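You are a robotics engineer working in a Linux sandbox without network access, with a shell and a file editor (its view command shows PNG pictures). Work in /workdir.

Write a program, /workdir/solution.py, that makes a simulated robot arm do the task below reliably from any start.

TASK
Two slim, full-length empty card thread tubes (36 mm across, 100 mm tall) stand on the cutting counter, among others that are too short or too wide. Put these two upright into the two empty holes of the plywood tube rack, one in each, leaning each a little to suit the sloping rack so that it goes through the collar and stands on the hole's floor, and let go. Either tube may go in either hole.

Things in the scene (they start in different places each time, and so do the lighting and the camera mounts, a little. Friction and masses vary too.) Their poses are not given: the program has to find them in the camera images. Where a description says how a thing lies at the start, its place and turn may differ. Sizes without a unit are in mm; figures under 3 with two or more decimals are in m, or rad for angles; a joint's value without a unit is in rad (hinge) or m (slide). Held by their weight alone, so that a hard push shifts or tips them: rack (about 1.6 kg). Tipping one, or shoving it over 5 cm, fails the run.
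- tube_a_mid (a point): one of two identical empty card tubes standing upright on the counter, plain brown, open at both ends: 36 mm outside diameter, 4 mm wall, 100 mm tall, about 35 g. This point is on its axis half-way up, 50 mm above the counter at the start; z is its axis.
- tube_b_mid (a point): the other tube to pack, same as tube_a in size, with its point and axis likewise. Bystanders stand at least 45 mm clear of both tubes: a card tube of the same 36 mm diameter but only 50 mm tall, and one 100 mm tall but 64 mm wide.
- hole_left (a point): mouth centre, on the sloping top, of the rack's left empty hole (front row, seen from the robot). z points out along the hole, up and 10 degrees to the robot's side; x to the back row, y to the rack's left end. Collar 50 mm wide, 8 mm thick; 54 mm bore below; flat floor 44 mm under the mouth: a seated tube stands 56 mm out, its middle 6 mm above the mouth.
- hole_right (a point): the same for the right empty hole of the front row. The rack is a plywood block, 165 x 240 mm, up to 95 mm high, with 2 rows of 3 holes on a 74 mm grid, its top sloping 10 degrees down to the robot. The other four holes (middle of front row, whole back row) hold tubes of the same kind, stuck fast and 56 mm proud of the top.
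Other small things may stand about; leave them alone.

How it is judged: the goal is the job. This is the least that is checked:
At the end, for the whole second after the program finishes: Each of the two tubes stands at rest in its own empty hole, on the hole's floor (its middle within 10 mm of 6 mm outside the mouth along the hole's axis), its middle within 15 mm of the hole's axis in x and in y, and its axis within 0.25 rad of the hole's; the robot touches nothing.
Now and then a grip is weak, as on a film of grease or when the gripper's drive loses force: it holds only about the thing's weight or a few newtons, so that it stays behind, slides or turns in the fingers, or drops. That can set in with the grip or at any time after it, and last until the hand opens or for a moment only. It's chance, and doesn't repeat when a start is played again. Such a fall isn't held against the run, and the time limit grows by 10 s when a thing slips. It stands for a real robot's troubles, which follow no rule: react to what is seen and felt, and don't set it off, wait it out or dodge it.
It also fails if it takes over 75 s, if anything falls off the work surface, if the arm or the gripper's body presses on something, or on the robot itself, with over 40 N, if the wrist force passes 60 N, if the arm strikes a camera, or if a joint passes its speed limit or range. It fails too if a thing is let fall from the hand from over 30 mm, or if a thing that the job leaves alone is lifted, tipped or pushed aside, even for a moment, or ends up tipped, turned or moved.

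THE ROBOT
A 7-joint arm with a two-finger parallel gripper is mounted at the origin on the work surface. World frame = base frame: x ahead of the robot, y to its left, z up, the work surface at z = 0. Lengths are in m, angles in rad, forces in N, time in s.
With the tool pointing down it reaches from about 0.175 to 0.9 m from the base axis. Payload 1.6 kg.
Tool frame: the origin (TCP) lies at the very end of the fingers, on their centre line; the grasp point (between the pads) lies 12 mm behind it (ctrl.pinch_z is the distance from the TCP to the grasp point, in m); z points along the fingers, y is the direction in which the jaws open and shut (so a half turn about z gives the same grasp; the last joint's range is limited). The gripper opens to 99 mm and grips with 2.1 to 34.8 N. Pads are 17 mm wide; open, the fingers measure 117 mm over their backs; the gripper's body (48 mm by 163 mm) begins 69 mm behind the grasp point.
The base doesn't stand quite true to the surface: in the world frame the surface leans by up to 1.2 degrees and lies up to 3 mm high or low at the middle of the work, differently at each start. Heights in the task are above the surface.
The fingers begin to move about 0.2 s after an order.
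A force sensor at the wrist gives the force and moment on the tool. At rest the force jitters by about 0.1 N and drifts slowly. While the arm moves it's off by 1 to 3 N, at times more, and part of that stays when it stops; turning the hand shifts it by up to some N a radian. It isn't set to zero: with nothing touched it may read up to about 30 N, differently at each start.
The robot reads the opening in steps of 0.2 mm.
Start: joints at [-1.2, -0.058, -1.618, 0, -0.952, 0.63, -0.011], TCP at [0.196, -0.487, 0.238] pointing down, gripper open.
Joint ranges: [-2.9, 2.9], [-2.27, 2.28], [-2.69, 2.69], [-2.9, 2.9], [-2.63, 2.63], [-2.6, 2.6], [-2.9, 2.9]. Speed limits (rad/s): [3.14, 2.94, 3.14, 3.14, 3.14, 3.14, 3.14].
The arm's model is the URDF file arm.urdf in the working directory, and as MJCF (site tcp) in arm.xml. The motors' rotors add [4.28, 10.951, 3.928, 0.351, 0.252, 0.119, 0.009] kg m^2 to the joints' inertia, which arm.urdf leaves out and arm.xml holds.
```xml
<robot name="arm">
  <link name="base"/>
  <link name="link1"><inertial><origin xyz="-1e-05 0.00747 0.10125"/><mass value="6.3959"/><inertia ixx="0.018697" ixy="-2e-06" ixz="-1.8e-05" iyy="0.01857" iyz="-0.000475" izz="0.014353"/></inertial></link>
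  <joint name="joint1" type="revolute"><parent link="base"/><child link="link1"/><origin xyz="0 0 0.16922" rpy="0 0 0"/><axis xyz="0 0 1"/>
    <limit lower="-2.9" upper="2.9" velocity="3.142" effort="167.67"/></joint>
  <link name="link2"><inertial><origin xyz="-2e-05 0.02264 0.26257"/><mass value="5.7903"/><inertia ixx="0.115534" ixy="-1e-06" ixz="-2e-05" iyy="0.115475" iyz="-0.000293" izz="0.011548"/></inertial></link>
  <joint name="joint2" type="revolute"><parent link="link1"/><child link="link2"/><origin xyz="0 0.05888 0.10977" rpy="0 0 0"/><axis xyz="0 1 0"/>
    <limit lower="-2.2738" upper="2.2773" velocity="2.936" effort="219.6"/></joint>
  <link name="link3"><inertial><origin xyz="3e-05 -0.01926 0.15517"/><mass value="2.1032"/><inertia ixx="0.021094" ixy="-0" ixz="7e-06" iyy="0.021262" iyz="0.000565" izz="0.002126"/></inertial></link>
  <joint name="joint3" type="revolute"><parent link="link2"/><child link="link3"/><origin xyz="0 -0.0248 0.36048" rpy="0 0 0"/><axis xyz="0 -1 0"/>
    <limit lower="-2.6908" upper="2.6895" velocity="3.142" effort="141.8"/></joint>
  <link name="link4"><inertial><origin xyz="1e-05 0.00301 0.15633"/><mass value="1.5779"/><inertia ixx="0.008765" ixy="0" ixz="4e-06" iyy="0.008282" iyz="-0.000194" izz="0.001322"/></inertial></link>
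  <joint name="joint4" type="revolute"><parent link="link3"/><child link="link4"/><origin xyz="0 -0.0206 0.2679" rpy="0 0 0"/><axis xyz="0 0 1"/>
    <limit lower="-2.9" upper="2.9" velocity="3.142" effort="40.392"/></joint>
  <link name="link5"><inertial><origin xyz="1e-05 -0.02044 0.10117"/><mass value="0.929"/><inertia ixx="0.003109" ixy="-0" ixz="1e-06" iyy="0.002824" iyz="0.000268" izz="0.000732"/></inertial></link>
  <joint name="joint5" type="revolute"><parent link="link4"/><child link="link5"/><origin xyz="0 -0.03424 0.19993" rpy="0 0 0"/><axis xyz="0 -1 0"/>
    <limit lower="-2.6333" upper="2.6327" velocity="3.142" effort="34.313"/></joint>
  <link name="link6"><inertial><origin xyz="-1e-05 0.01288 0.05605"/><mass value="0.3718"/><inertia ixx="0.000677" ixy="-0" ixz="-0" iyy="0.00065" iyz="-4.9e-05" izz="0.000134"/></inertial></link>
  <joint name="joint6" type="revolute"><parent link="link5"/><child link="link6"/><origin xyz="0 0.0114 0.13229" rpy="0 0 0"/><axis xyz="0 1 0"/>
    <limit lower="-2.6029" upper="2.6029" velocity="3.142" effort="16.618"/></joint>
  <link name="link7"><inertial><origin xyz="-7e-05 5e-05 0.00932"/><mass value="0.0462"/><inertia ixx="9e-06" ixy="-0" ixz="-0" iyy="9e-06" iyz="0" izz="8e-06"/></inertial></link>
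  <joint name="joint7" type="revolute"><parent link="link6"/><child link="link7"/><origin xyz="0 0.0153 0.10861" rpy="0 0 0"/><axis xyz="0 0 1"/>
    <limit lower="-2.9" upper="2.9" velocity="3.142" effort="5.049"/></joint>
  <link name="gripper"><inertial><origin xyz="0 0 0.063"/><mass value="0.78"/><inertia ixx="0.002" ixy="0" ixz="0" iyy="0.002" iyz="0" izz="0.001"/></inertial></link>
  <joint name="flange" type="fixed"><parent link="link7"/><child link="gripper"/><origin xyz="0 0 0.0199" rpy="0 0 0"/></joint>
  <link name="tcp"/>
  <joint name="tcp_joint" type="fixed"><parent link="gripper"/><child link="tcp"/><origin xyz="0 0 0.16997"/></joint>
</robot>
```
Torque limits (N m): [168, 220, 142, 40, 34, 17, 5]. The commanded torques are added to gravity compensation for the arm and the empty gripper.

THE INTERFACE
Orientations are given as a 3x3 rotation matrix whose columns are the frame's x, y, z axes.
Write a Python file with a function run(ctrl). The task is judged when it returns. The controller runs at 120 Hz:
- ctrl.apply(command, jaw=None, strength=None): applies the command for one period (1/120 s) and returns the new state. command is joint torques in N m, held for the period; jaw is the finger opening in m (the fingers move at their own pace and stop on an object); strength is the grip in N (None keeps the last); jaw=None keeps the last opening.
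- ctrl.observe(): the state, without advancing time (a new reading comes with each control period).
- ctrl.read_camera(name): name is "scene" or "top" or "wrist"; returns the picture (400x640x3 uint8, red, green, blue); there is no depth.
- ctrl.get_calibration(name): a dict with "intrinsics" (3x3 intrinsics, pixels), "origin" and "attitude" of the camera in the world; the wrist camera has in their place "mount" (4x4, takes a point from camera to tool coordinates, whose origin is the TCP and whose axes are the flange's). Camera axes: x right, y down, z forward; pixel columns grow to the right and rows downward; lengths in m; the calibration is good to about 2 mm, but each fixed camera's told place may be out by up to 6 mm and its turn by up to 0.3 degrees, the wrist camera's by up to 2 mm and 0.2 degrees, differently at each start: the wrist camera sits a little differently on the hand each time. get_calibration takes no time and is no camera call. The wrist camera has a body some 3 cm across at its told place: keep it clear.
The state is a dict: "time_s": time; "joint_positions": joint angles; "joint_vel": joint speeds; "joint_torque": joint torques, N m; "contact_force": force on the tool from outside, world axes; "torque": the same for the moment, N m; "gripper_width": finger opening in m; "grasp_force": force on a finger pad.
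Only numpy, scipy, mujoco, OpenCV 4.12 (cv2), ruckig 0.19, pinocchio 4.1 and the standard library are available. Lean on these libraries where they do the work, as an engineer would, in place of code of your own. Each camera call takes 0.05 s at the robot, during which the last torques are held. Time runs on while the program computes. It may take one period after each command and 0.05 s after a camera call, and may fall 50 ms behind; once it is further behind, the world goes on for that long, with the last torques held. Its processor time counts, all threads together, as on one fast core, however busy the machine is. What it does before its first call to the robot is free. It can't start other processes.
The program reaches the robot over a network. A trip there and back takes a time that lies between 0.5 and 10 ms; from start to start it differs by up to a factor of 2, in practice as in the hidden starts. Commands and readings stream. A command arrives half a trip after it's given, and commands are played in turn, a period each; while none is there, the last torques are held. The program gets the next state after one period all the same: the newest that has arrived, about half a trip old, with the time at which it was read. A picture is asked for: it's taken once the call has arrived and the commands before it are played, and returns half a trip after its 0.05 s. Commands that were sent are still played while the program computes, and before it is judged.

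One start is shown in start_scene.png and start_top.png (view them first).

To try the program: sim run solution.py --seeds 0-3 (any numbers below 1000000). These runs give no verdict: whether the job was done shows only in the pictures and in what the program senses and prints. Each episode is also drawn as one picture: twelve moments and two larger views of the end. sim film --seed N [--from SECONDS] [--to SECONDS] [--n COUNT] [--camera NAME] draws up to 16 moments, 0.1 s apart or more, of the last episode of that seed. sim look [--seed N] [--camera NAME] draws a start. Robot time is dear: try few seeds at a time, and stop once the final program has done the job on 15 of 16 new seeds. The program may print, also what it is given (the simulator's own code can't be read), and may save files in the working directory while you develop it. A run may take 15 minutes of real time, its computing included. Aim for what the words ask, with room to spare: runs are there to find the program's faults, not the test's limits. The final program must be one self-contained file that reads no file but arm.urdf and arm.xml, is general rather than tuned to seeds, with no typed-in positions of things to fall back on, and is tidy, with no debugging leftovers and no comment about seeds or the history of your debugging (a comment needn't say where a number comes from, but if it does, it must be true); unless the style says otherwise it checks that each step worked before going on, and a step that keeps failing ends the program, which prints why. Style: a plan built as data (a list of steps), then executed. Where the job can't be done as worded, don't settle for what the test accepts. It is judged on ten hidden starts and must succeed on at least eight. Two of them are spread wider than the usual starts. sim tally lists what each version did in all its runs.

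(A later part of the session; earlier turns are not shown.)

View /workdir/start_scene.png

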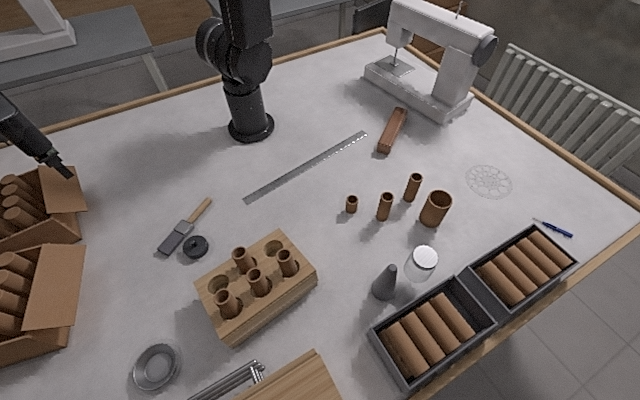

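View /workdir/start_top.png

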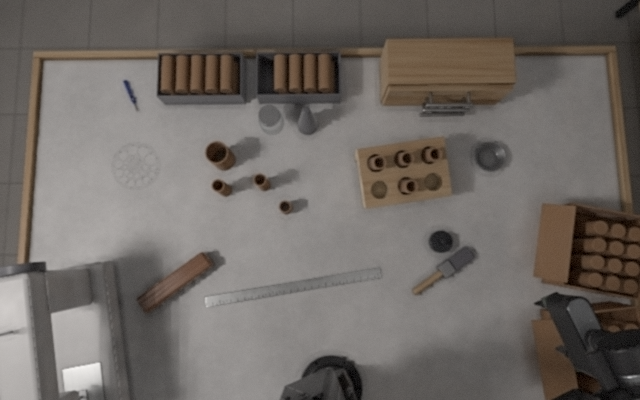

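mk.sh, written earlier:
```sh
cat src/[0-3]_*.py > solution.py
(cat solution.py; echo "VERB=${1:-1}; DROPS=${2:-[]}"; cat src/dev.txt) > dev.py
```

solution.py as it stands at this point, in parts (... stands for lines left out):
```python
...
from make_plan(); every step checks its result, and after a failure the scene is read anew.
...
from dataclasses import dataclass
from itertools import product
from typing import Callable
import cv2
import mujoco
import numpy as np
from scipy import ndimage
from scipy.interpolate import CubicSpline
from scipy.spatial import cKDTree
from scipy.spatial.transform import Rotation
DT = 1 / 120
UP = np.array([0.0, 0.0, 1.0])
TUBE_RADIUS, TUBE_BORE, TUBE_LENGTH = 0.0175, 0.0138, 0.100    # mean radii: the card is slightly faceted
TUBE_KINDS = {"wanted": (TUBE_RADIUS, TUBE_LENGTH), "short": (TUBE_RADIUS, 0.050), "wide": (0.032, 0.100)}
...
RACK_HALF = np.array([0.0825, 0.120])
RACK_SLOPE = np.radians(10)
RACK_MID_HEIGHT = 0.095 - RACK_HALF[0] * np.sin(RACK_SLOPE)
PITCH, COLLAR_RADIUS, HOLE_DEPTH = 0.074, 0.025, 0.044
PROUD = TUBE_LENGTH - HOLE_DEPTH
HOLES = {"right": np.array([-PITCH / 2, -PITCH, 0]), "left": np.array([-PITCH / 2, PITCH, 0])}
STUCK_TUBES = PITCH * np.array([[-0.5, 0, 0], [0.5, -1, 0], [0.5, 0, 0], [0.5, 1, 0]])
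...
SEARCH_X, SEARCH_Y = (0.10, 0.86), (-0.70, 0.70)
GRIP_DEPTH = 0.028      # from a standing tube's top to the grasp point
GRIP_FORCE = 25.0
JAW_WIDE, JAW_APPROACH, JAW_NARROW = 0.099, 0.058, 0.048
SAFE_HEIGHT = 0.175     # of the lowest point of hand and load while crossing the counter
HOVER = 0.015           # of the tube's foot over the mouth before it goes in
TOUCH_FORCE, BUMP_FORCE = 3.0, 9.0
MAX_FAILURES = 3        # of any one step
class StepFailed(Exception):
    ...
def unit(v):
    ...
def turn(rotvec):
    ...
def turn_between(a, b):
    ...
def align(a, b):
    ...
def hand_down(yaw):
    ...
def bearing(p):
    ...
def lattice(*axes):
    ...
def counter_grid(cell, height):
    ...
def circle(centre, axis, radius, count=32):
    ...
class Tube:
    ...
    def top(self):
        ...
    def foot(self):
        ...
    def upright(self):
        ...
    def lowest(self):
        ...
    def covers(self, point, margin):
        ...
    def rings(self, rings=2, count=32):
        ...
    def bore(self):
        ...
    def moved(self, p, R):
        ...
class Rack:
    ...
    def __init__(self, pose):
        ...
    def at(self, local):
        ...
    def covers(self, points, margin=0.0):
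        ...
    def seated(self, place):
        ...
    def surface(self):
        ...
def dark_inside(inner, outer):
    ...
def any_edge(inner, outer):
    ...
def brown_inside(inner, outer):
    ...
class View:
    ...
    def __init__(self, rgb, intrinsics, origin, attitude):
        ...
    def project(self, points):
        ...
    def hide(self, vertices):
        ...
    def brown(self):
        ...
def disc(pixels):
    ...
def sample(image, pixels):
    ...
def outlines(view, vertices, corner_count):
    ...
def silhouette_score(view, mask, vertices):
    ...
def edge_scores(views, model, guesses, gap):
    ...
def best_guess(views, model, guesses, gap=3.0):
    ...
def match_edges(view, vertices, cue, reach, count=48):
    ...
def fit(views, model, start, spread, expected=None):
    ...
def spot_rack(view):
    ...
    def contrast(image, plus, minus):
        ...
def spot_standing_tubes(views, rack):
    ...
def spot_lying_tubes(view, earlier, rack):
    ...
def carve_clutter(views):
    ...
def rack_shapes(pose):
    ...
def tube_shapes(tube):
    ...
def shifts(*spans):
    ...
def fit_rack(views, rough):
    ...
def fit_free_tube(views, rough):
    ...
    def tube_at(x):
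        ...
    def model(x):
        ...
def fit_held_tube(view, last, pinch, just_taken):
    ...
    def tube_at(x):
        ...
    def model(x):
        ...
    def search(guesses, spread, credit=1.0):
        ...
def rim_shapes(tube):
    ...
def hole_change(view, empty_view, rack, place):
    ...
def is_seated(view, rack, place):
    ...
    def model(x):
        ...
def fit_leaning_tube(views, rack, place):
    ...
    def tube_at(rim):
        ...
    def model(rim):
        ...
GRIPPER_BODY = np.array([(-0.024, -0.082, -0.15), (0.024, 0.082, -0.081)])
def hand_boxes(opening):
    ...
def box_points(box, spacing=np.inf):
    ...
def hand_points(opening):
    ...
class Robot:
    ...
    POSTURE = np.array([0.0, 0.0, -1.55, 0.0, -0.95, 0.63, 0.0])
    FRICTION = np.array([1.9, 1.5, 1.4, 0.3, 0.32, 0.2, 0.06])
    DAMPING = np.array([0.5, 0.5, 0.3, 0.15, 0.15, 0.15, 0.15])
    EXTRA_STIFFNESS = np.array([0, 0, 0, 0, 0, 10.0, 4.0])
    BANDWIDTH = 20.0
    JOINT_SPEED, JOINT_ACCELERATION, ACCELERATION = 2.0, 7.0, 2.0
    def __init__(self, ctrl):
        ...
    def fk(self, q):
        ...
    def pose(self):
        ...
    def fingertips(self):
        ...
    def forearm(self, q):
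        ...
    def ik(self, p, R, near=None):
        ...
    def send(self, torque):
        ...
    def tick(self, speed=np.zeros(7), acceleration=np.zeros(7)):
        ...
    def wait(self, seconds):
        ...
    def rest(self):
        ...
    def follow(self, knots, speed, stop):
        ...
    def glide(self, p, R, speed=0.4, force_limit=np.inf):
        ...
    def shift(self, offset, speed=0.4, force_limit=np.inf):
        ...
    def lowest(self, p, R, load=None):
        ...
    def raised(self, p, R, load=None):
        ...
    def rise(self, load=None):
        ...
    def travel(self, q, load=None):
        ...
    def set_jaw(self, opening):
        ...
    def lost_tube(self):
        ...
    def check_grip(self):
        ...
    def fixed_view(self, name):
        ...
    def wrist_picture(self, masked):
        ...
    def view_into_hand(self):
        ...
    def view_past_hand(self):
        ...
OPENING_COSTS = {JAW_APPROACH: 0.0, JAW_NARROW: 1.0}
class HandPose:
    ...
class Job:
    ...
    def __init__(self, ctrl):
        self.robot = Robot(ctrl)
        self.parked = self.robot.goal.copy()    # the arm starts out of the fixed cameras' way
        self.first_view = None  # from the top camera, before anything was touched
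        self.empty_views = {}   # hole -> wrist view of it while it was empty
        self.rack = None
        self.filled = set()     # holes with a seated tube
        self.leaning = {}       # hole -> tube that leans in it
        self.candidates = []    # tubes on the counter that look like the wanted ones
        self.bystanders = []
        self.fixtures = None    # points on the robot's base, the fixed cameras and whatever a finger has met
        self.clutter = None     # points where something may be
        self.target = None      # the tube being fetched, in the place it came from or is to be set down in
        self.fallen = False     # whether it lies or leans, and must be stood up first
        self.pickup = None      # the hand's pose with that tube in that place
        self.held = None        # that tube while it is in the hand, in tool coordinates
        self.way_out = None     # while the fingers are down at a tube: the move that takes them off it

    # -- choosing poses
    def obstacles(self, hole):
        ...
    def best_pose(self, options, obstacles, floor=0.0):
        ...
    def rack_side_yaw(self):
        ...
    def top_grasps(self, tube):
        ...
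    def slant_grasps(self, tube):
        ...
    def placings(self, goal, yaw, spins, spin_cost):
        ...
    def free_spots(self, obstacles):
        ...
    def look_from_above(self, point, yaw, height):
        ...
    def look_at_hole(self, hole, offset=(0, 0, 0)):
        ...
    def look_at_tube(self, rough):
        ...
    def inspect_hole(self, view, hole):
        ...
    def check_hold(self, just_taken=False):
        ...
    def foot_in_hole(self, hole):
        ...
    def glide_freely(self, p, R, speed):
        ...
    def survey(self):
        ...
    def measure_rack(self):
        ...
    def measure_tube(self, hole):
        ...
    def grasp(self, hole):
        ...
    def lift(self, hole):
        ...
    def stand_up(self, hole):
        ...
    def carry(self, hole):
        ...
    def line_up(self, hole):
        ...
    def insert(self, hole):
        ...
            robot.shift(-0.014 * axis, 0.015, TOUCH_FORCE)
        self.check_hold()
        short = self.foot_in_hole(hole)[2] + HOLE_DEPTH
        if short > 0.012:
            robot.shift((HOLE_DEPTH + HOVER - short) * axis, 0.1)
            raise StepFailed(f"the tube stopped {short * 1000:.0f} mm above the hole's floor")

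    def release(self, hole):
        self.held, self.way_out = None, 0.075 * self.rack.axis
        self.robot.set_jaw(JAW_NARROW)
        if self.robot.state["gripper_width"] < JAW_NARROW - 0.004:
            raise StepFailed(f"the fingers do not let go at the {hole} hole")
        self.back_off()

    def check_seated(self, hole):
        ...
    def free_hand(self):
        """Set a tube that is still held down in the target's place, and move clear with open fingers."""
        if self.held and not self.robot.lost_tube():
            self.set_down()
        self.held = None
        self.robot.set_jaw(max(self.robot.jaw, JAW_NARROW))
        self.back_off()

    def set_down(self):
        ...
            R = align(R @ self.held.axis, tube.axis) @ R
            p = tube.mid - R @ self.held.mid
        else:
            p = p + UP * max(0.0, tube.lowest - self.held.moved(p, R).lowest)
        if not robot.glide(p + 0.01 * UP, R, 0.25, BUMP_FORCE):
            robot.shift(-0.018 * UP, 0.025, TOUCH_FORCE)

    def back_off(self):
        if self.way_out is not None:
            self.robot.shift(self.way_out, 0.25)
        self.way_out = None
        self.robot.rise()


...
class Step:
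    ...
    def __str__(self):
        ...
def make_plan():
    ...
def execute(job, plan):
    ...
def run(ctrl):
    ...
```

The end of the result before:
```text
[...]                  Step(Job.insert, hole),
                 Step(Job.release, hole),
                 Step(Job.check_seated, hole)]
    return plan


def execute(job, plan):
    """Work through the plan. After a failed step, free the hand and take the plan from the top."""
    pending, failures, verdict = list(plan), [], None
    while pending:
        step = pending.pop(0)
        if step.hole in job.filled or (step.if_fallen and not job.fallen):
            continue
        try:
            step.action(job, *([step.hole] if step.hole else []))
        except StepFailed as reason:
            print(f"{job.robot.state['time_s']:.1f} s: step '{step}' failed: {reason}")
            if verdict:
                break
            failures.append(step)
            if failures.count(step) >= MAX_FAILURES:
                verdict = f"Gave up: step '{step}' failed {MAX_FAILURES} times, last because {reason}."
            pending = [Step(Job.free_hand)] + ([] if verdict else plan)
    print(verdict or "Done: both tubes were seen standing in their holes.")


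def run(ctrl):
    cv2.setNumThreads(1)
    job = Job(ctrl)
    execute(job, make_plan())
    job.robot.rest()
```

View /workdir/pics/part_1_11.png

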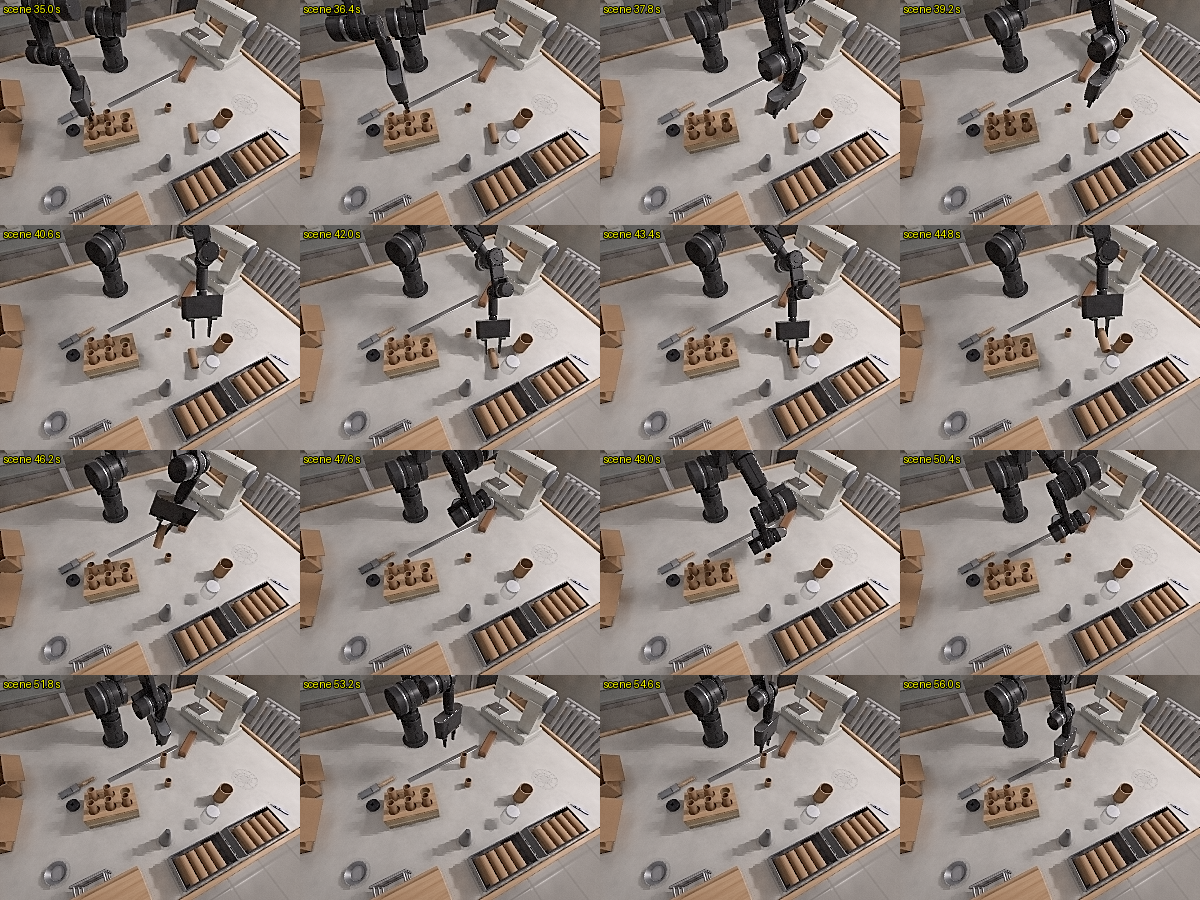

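```bash
cd /workdir; python3 - <<'E'
def rep(s,a,b):
    assert a in s,a; return s.replace(a,b)
s=open('src/3_job.py').read()
s=rep(s,'''        self.held, self.way_out = None, 0.075 * self.rack.axis
        self.robot.set_jaw(JAW_NARROW)
        if self.robot.state["gripper_width"] < JAW_NARROW - 0.004:
            raise StepFailed(f"the fingers do not let go at the {hole} hole")
        self.back_off()
''','''        self.way_out = 0.075 * self.rack.axis
        self.let_go()
''')
s=rep(s,'''        self.held = None
        self.robot.set_jaw(max(self.robot.jaw, JAW_NARROW))
        self.back_off()
''','''        self.let_go()
''')
s=rep(s,'''    def back_off(self):
''','''    def let_go(self):
        self.held = None
        self.robot.set_jaw(max(self.robot.jaw, JAW_NARROW))
        if self.robot.state["gripper_width"] < JAW_NARROW - 0.004:
            raise StepFailed("the fingers do not open")
''')
s=rep(s,"def release(self, hole)","def release(self, _hole)")
open('src/3_job.py','w').write(s)
E
sh mk.sh 0; sim run solution.py --seeds 100-103; sim run solution.py --seeds 104-107
```

```text
seed 100: ran (37.01 s, 3.77 s of it while the program computed)
  peaks (forces smoothed over 0.04 s; joint_speed as a share of its limit): {'wrist_N': 5.71, 'joint_speed': 0.64}
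  printed:
    Done: both tubes were seen standing in their holes.
seed 101: ran (33.87 s, 3.77 s of it while the program computed)
  peaks (forces smoothed over 0.04 s; joint_speed as a share of its limit): {'wrist_N': 6.56, 'joint_speed': 0.64}
  printed:
    Done: both tubes were seen standing in their holes.
seed 102: ran (35.12 s, 3.67 s of it while the program computed)
  peaks (forces smoothed over 0.04 s; joint_speed as a share of its limit): {'wrist_N': 5.49, 'joint_speed': 0.64}
  printed:
    Done: both tubes were seen standing in their holes.
seed 103: ran (36.87 s, 3.86 s of it while the program computed)
  peaks (forces smoothed over 0.04 s; joint_speed as a share of its limit): {'wrist_N': 6.37, 'joint_speed': 0.64}
  printed:
    Done: both tubes were seen standing in their holes.
seed 100 drawn, picture: /workdir/pics/film_26_100.png
seed 101 drawn, picture: /workdir/pics/film_26_101.png
seed 102 drawn, picture: /workdir/pics/film_26_102.png
seed 103 drawn, picture: /workdir/pics/film_26_103.png
4 run
seed 104: ran (35.91 s, 3.82 s of it while the program computed)
  peaks (forces smoothed over 0.04 s; joint_speed as a share of its limit): {'wrist_N': 5.63, 'joint_speed': 0.64}
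  printed:
    Done: both tubes were seen standing in their holes.
seed 105: ran (34.59 s, 3.79 s of it while the program computed)
  peaks (forces smoothed over 0.04 s; joint_speed as a share of its limit): {'wrist_N': 5.11, 'joint_speed': 0.64}
  printed:
    Done: both tubes were seen standing in their holes.
seed 106: ran (35.9 s, 3.82 s of it while the program computed)
  peaks (forces smoothed over 0.04 s; joint_speed as a share of its limit): {'wrist_N': 5.96, 'joint_speed': 0.64}
  printed:
    Done: both tubes were seen standing in their holes.
seed 107: ran (33.53 s, 3.77 s of it while the program computed)
  peaks (forces smoothed over 0.04 s; joint_speed as a share of its limit): {'wrist_N': 5.37, 'joint_speed': 0.64}
  printed:
    Done: both tubes were seen standing in their holes.
seed 104 drawn, picture: /workdir/pics/film_30_104.png
seed 105 drawn, picture: /workdir/pics/film_30_105.png
seed 106 drawn, picture: /workdir/pics/film_30_106.png
seed 107 drawn, picture: /workdir/pics/film_30_107.png
4 run
```

```bash
cd /workdir; sim run solution.py --seeds 108-111; sim run solution.py --seeds 112-115
cat > ends.py <<'E'
import cv2,glob,numpy as np
for n,seeds in (('e1',range(100,108)),('e2',range(108,116))):
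    O=[]
    for s in seeds:
        i=cv2.imread(glob.glob(f'pics/film_*_{s}.png')[0])
        a,b=i[:225,:300],i[450:675,900:]
        w=cv2.resize(i[675:,:600],(360,225))
        r=np.hstack([a,b,w]); cv2.putText(r,str(s),(5,215),0,.7,(0,255,255),2); O.append(r)
    cv2.imwrite(n+'.png',np.vstack([np.hstack(O[i:i+2]) for i in range(0,8,2)]))
E
python3 ends.py
```

View /workdir/e1.png

View /workdir/e2.png

```text
seed 108: ran (36.32 s, 3.75 s of it while the program computed)
  peaks (forces smoothed over 0.04 s; joint_speed as a share of its limit): {'wrist_N': 5.72, 'joint_speed': 0.64}
  printed:
    Done: both tubes were seen standing in their holes.
seed 109: ran (37.71 s, 3.73 s of it while the program computed)
  peaks (forces smoothed over 0.04 s; joint_speed as a share of its limit): {'wrist_N': 6.54, 'joint_speed': 0.64}
  printed:
    Done: both tubes were seen standing in their holes.
seed 110: ran (36.98 s, 3.78 s of it while the program computed)
  peaks (forces smoothed over 0.04 s; joint_speed as a share of its limit): {'wrist_N': 6.23, 'joint_speed': 0.64}
  printed:
    Done: both tubes were seen standing in their holes.
seed 111: ran (35.3 s, 3.78 s of it while the program computed)
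  peaks (forces smoothed over 0.04 s; joint_speed as a share of its limit): {'wrist_N': 5.8, 'joint_speed': 0.64}
  printed:
    Done: both tubes were seen standing in their holes.
seed 108 drawn, picture: /workdir/pics/film_34_108.png
seed 109 drawn, picture: /workdir/pics/film_34_109.png
seed 110 drawn, picture: /workdir/pics/film_34_110.png
seed 111 drawn, picture: /workdir/pics/film_34_111.png
4 run
seed 112: ran (38.64 s, 3.86 s of it while the program computed)
  peaks (forces smoothed over 0.04 s; joint_speed as a share of its limit): {'wrist_N': 6.45, 'joint_speed': 0.64}
  printed:
    Done: both tubes were seen standing in their holes.
seed 113: ran (36.83 s, 3.77 s of it while the program computed)
  peaks (forces smoothed over 0.04 s; joint_speed as a share of its limit): {'wrist_N': 6.45, 'joint_speed': 0.64}
  printed:
    Done: both tubes were seen standing in their holes.
seed 114: ran (35.2 s, 3.78 s of it while the program computed)
  peaks (forces smoothed over 0.04 s; joint_speed as a share of its limit): {'wrist_N': 5.79, 'joint_speed': 0.64}
  printed:
    Done: both tubes were seen standing in their holes.
seed 115: ran (37.78 s, 3.81 s of it while the program computed)
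  peaks (forces smoothed over 0.04 s; joint_speed as a share of its limit): {'wrist_N': 5.67, 'joint_speed': 0.64}
  printed:
    Done: both tubes were seen standing in their holes.
seed 112 drawn, picture: /workdir/pics/film_38_112.png
seed 113 drawn, picture: /workdir/pics/film_38_113.png
seed 114 drawn, picture: /workdir/pics/film_38_114.png
seed 115 drawn, picture: /workdir/pics/film_38_115.png
4 run
```

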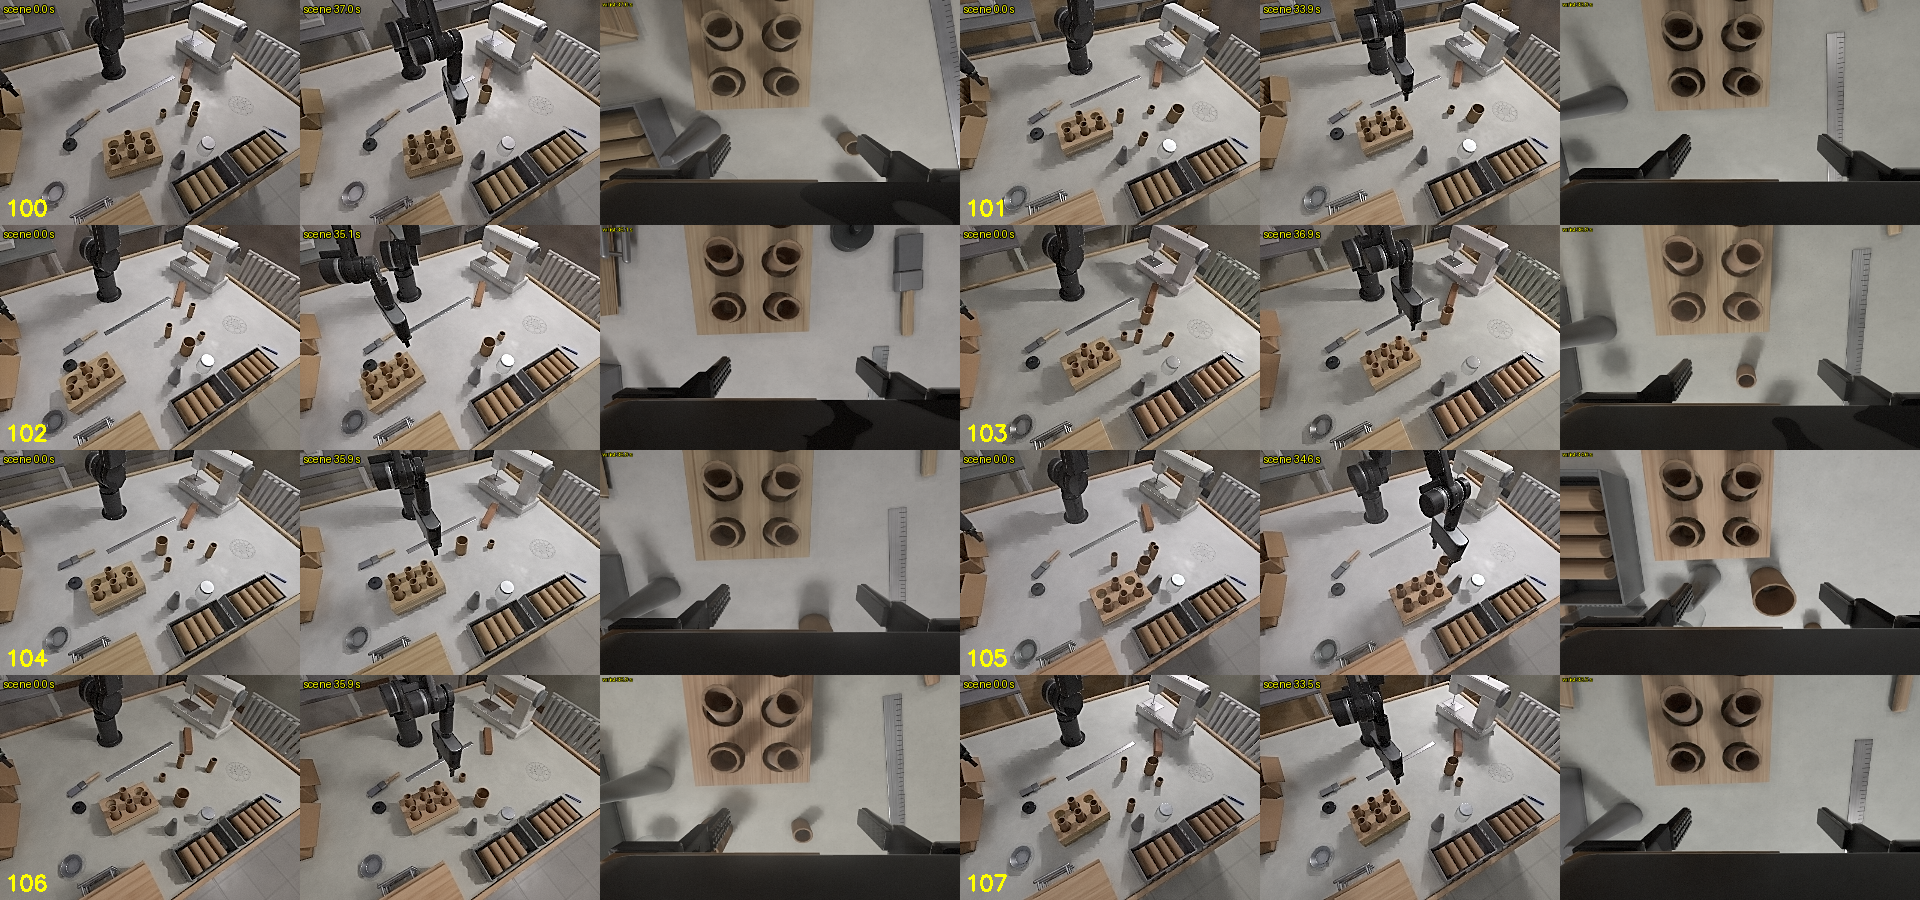

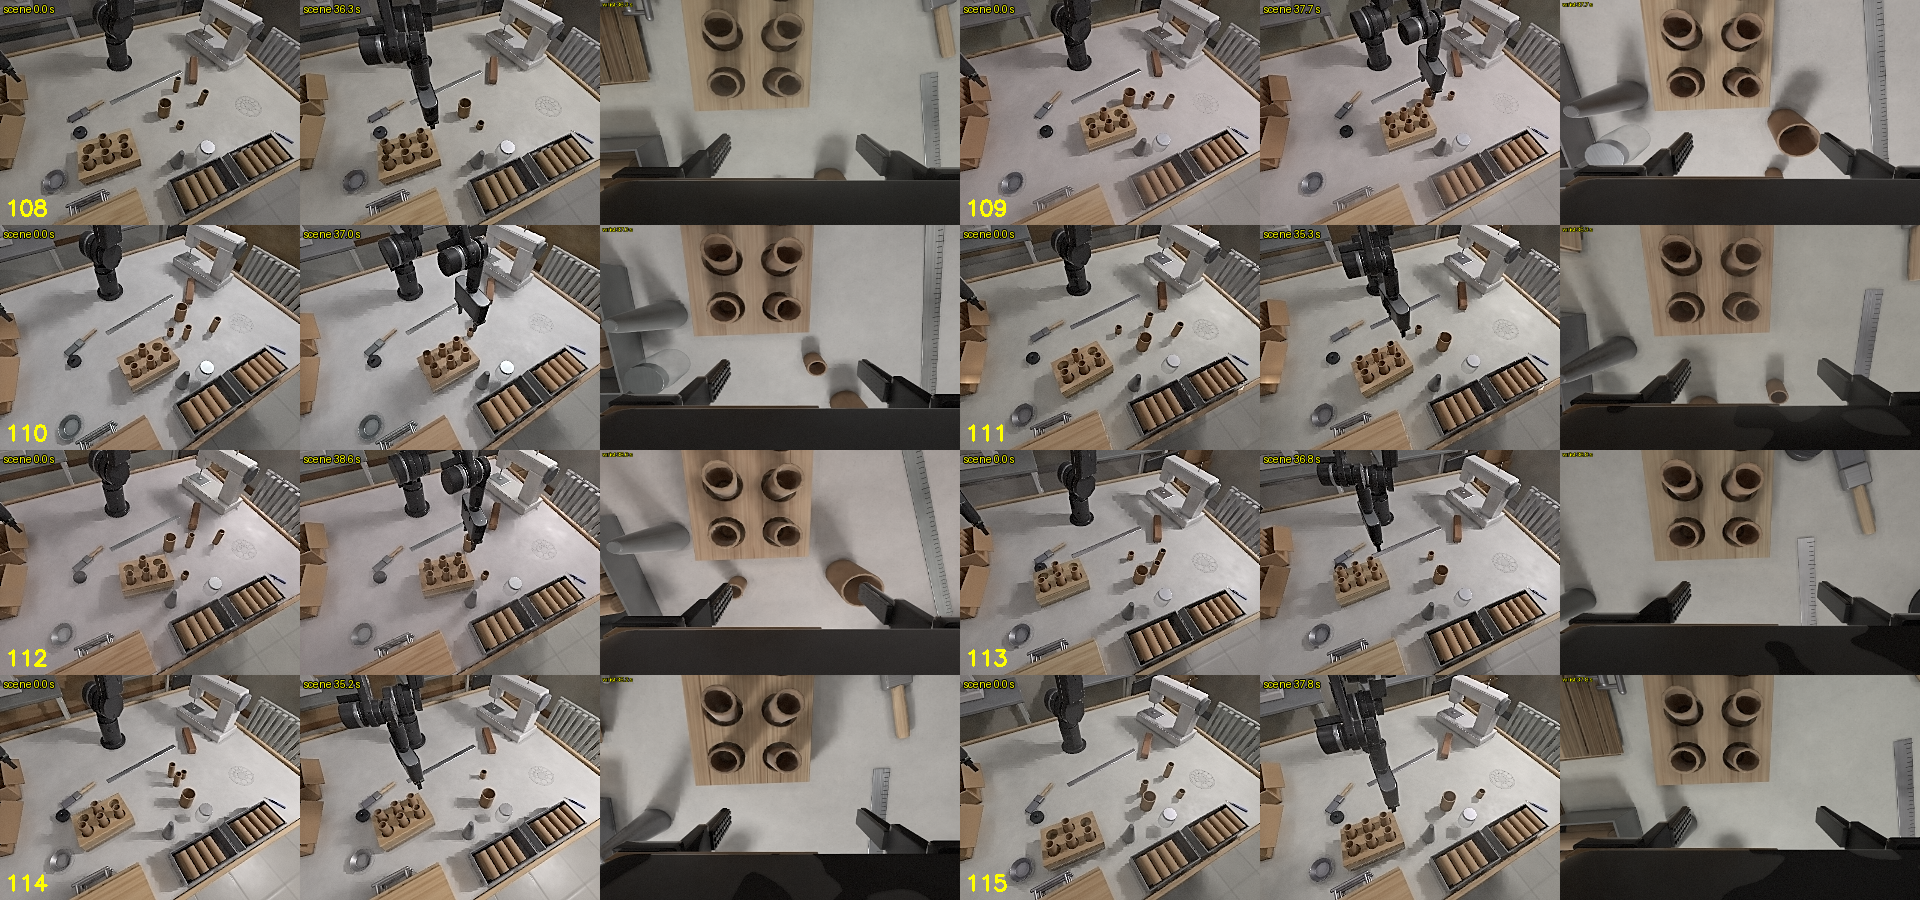

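```bash
cd /workdir; sim tally; grep -niE "dbg|seed|pickle|open\(|print\(" solution.py; wc -l solution.py; sed -n '/^def fit_rack/,/^def rim_shapes/p' solution.py
```

```text
version 1, p0.py: 1 runs, on seeds 1; peak wrist force 0 N, highest fall 0 mm, largest shift of a thing to be left alone 0 mm
version 2, p1.py: 1 runs, on seeds 1; peak wrist force 2 N, highest fall 0 mm, largest shift of a thing to be left alone 0 mm
version 3, dev.py: 1 runs, on seeds 1; peak wrist force 15 N, highest fall 8 mm, largest shift of a thing to be left alone 0 mm
version 4, dev.py: 4 runs, on seeds 2-5; peak wrist force 6 N, highest fall 0 mm, largest shift of a thing to be left alone 0 mm
version 5, dev.py: 4 runs, on seeds 6-9; peak wrist force 37 N, highest fall 149 mm, largest shift of a thing to be left alone 2 mm
version 6, dev.py: 6 runs, on seeds 9-14; peak wrist force 12 N, highest fall 134 mm, largest shift of a thing to be left alone 2 mm
version 7, dev.py: 4 runs, on seeds 10-13; peak wrist force 23 N, highest fall 161 mm, largest shift of a thing to be left alone 8 mm
version 8, dev.py: 1 runs, on seeds 13; peak wrist force 13 N, highest fall 81 mm, largest shift of a thing to be left alone 4 mm
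version 9, solution.py as it stands: 16 runs, on seeds 100-115; peak wrist force 7 N, highest fall 0 mm, largest shift of a thing to be left alone 0 mm
1087:            print(f"{job.robot.state['time_s']:.1f} s: step '{step}' failed: {reason}")
1094:    print(verdict or "Done: both tubes were seen standing in their holes.")
1101 solution.py
def fit_rack(views, rough):
    guess = best_guess(views, rack_shapes, rough.pose + shifts((0.016, 0.004), (0.016, 0.004), None,
                                                               (0.04, 0.04), None, None))
    expected = np.r_[guess[:2], RACK_MID_HEIGHT, guess[3], 0, 0]
    pose, match = fit(views, rack_shapes, guess, [0.02, 0.02, 0.005, 0.1, 0.005, 0.005], expected)
    if np.median(match) < 0.6:
        raise StepFailed("the rack's holes do not show where they should")
    return Rack(pose)


def fit_free_tube(views, rough):
    """Measure a tube that stands or lies on the counter; None if no wanted tube is there.

    It takes two views to correct the tube's height.
    """
    def tube_at(x):
        return Tube(x[:3], turn(x[3] * UP) @ rough.axis)

    def model(x):
        return tube_shapes(tube_at(x))[:2 if rough.upright else 1]

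    start, stereo = np.r_[rough.mid, 0], len(views) > 1
    height = (0.008, 0.004) if stereo else None
    swivel = None if rough.upright else (0.2, 0.1)
    guess = best_guess(views, model, start + shifts((0.016, 0.004), (0.016, 0.004), height, swivel))
    x, _ = fit(views, model, guess, [0.02, 0.02, 0.01 if stereo else 1e-5, 0.2])
    return tube_at(x) if edge_scores(views, model, [x], 1.5)[0] > 0.55 and abs(x[2] - start[2]) < 0.02 else None


def fit_held_tube(view, last, pinch, just_taken):
    """Measure the tube between the pads; the view and the tubes are in tool coordinates.

    A tube just taken may sit a little off centre. Later on it may slide, or swing about the pads.
    """
    def tube_at(x):
        slide, swing, forward, sideways, roll = x
        across = np.array([last.axis[2], 0, -last.axis[0]])
        R = turn([0, swing, 0] + roll * across)
        return last.moved(pinch + R @ (slide * last.axis + forward * across + [0, sideways, 0] - pinch), R)

    def model(x):
        tube = tube_at(x)
        return [(tube.rings(), brown_inside)] + (rim_shapes(tube) if rim_shows else [])

    def search(guesses, spread, credit=1.0):
        starts = guesses[np.argsort(edge_scores([view], model, guesses, 2.5))[-4:]]
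        found = np.array([fit([view], model, start, spread)[0] for start in starts])
        scores = credit * edge_scores([view], model, found, 1.5)
        return scores.max(), found[scores.argmax()]

    rim_shows = unit(view.origin - last.top) @ last.axis > 0.35
    if just_taken:
        score, x = search(shifts(None, None, (0.004, 0.001), (0.003, 0.0006), (0.02, 0.01)),
                          [0.001, 0.005, 0.001, 0.001, 0.01])
    else:
        # Seen from this end, a slide with a swing can look like no move at all: simpler accounts get more credit.
        unmoved = edge_scores([view], model, shifts(None, None, *[(0.0005, 0.0005)] * 2, (0.01, 0.01)), 1.5)
        slides, swings, settled = (0.038, 0.002), (0.6, 0.04), [0.0001, 0.0001, 0.002]
        score, x = max((unmoved.max(), np.zeros(5)),
                       search(shifts(slides, None, None, None, None), [0.003, 0.001, *settled], 0.87),
                       search(shifts(slides, swings, None, None, None), [0.003, 0.03, *settled], 0.72),
                       key=lambda account: account[0])
    return tube_at(x) if score > 0.18 else last


def rim_shapes(tube):
```

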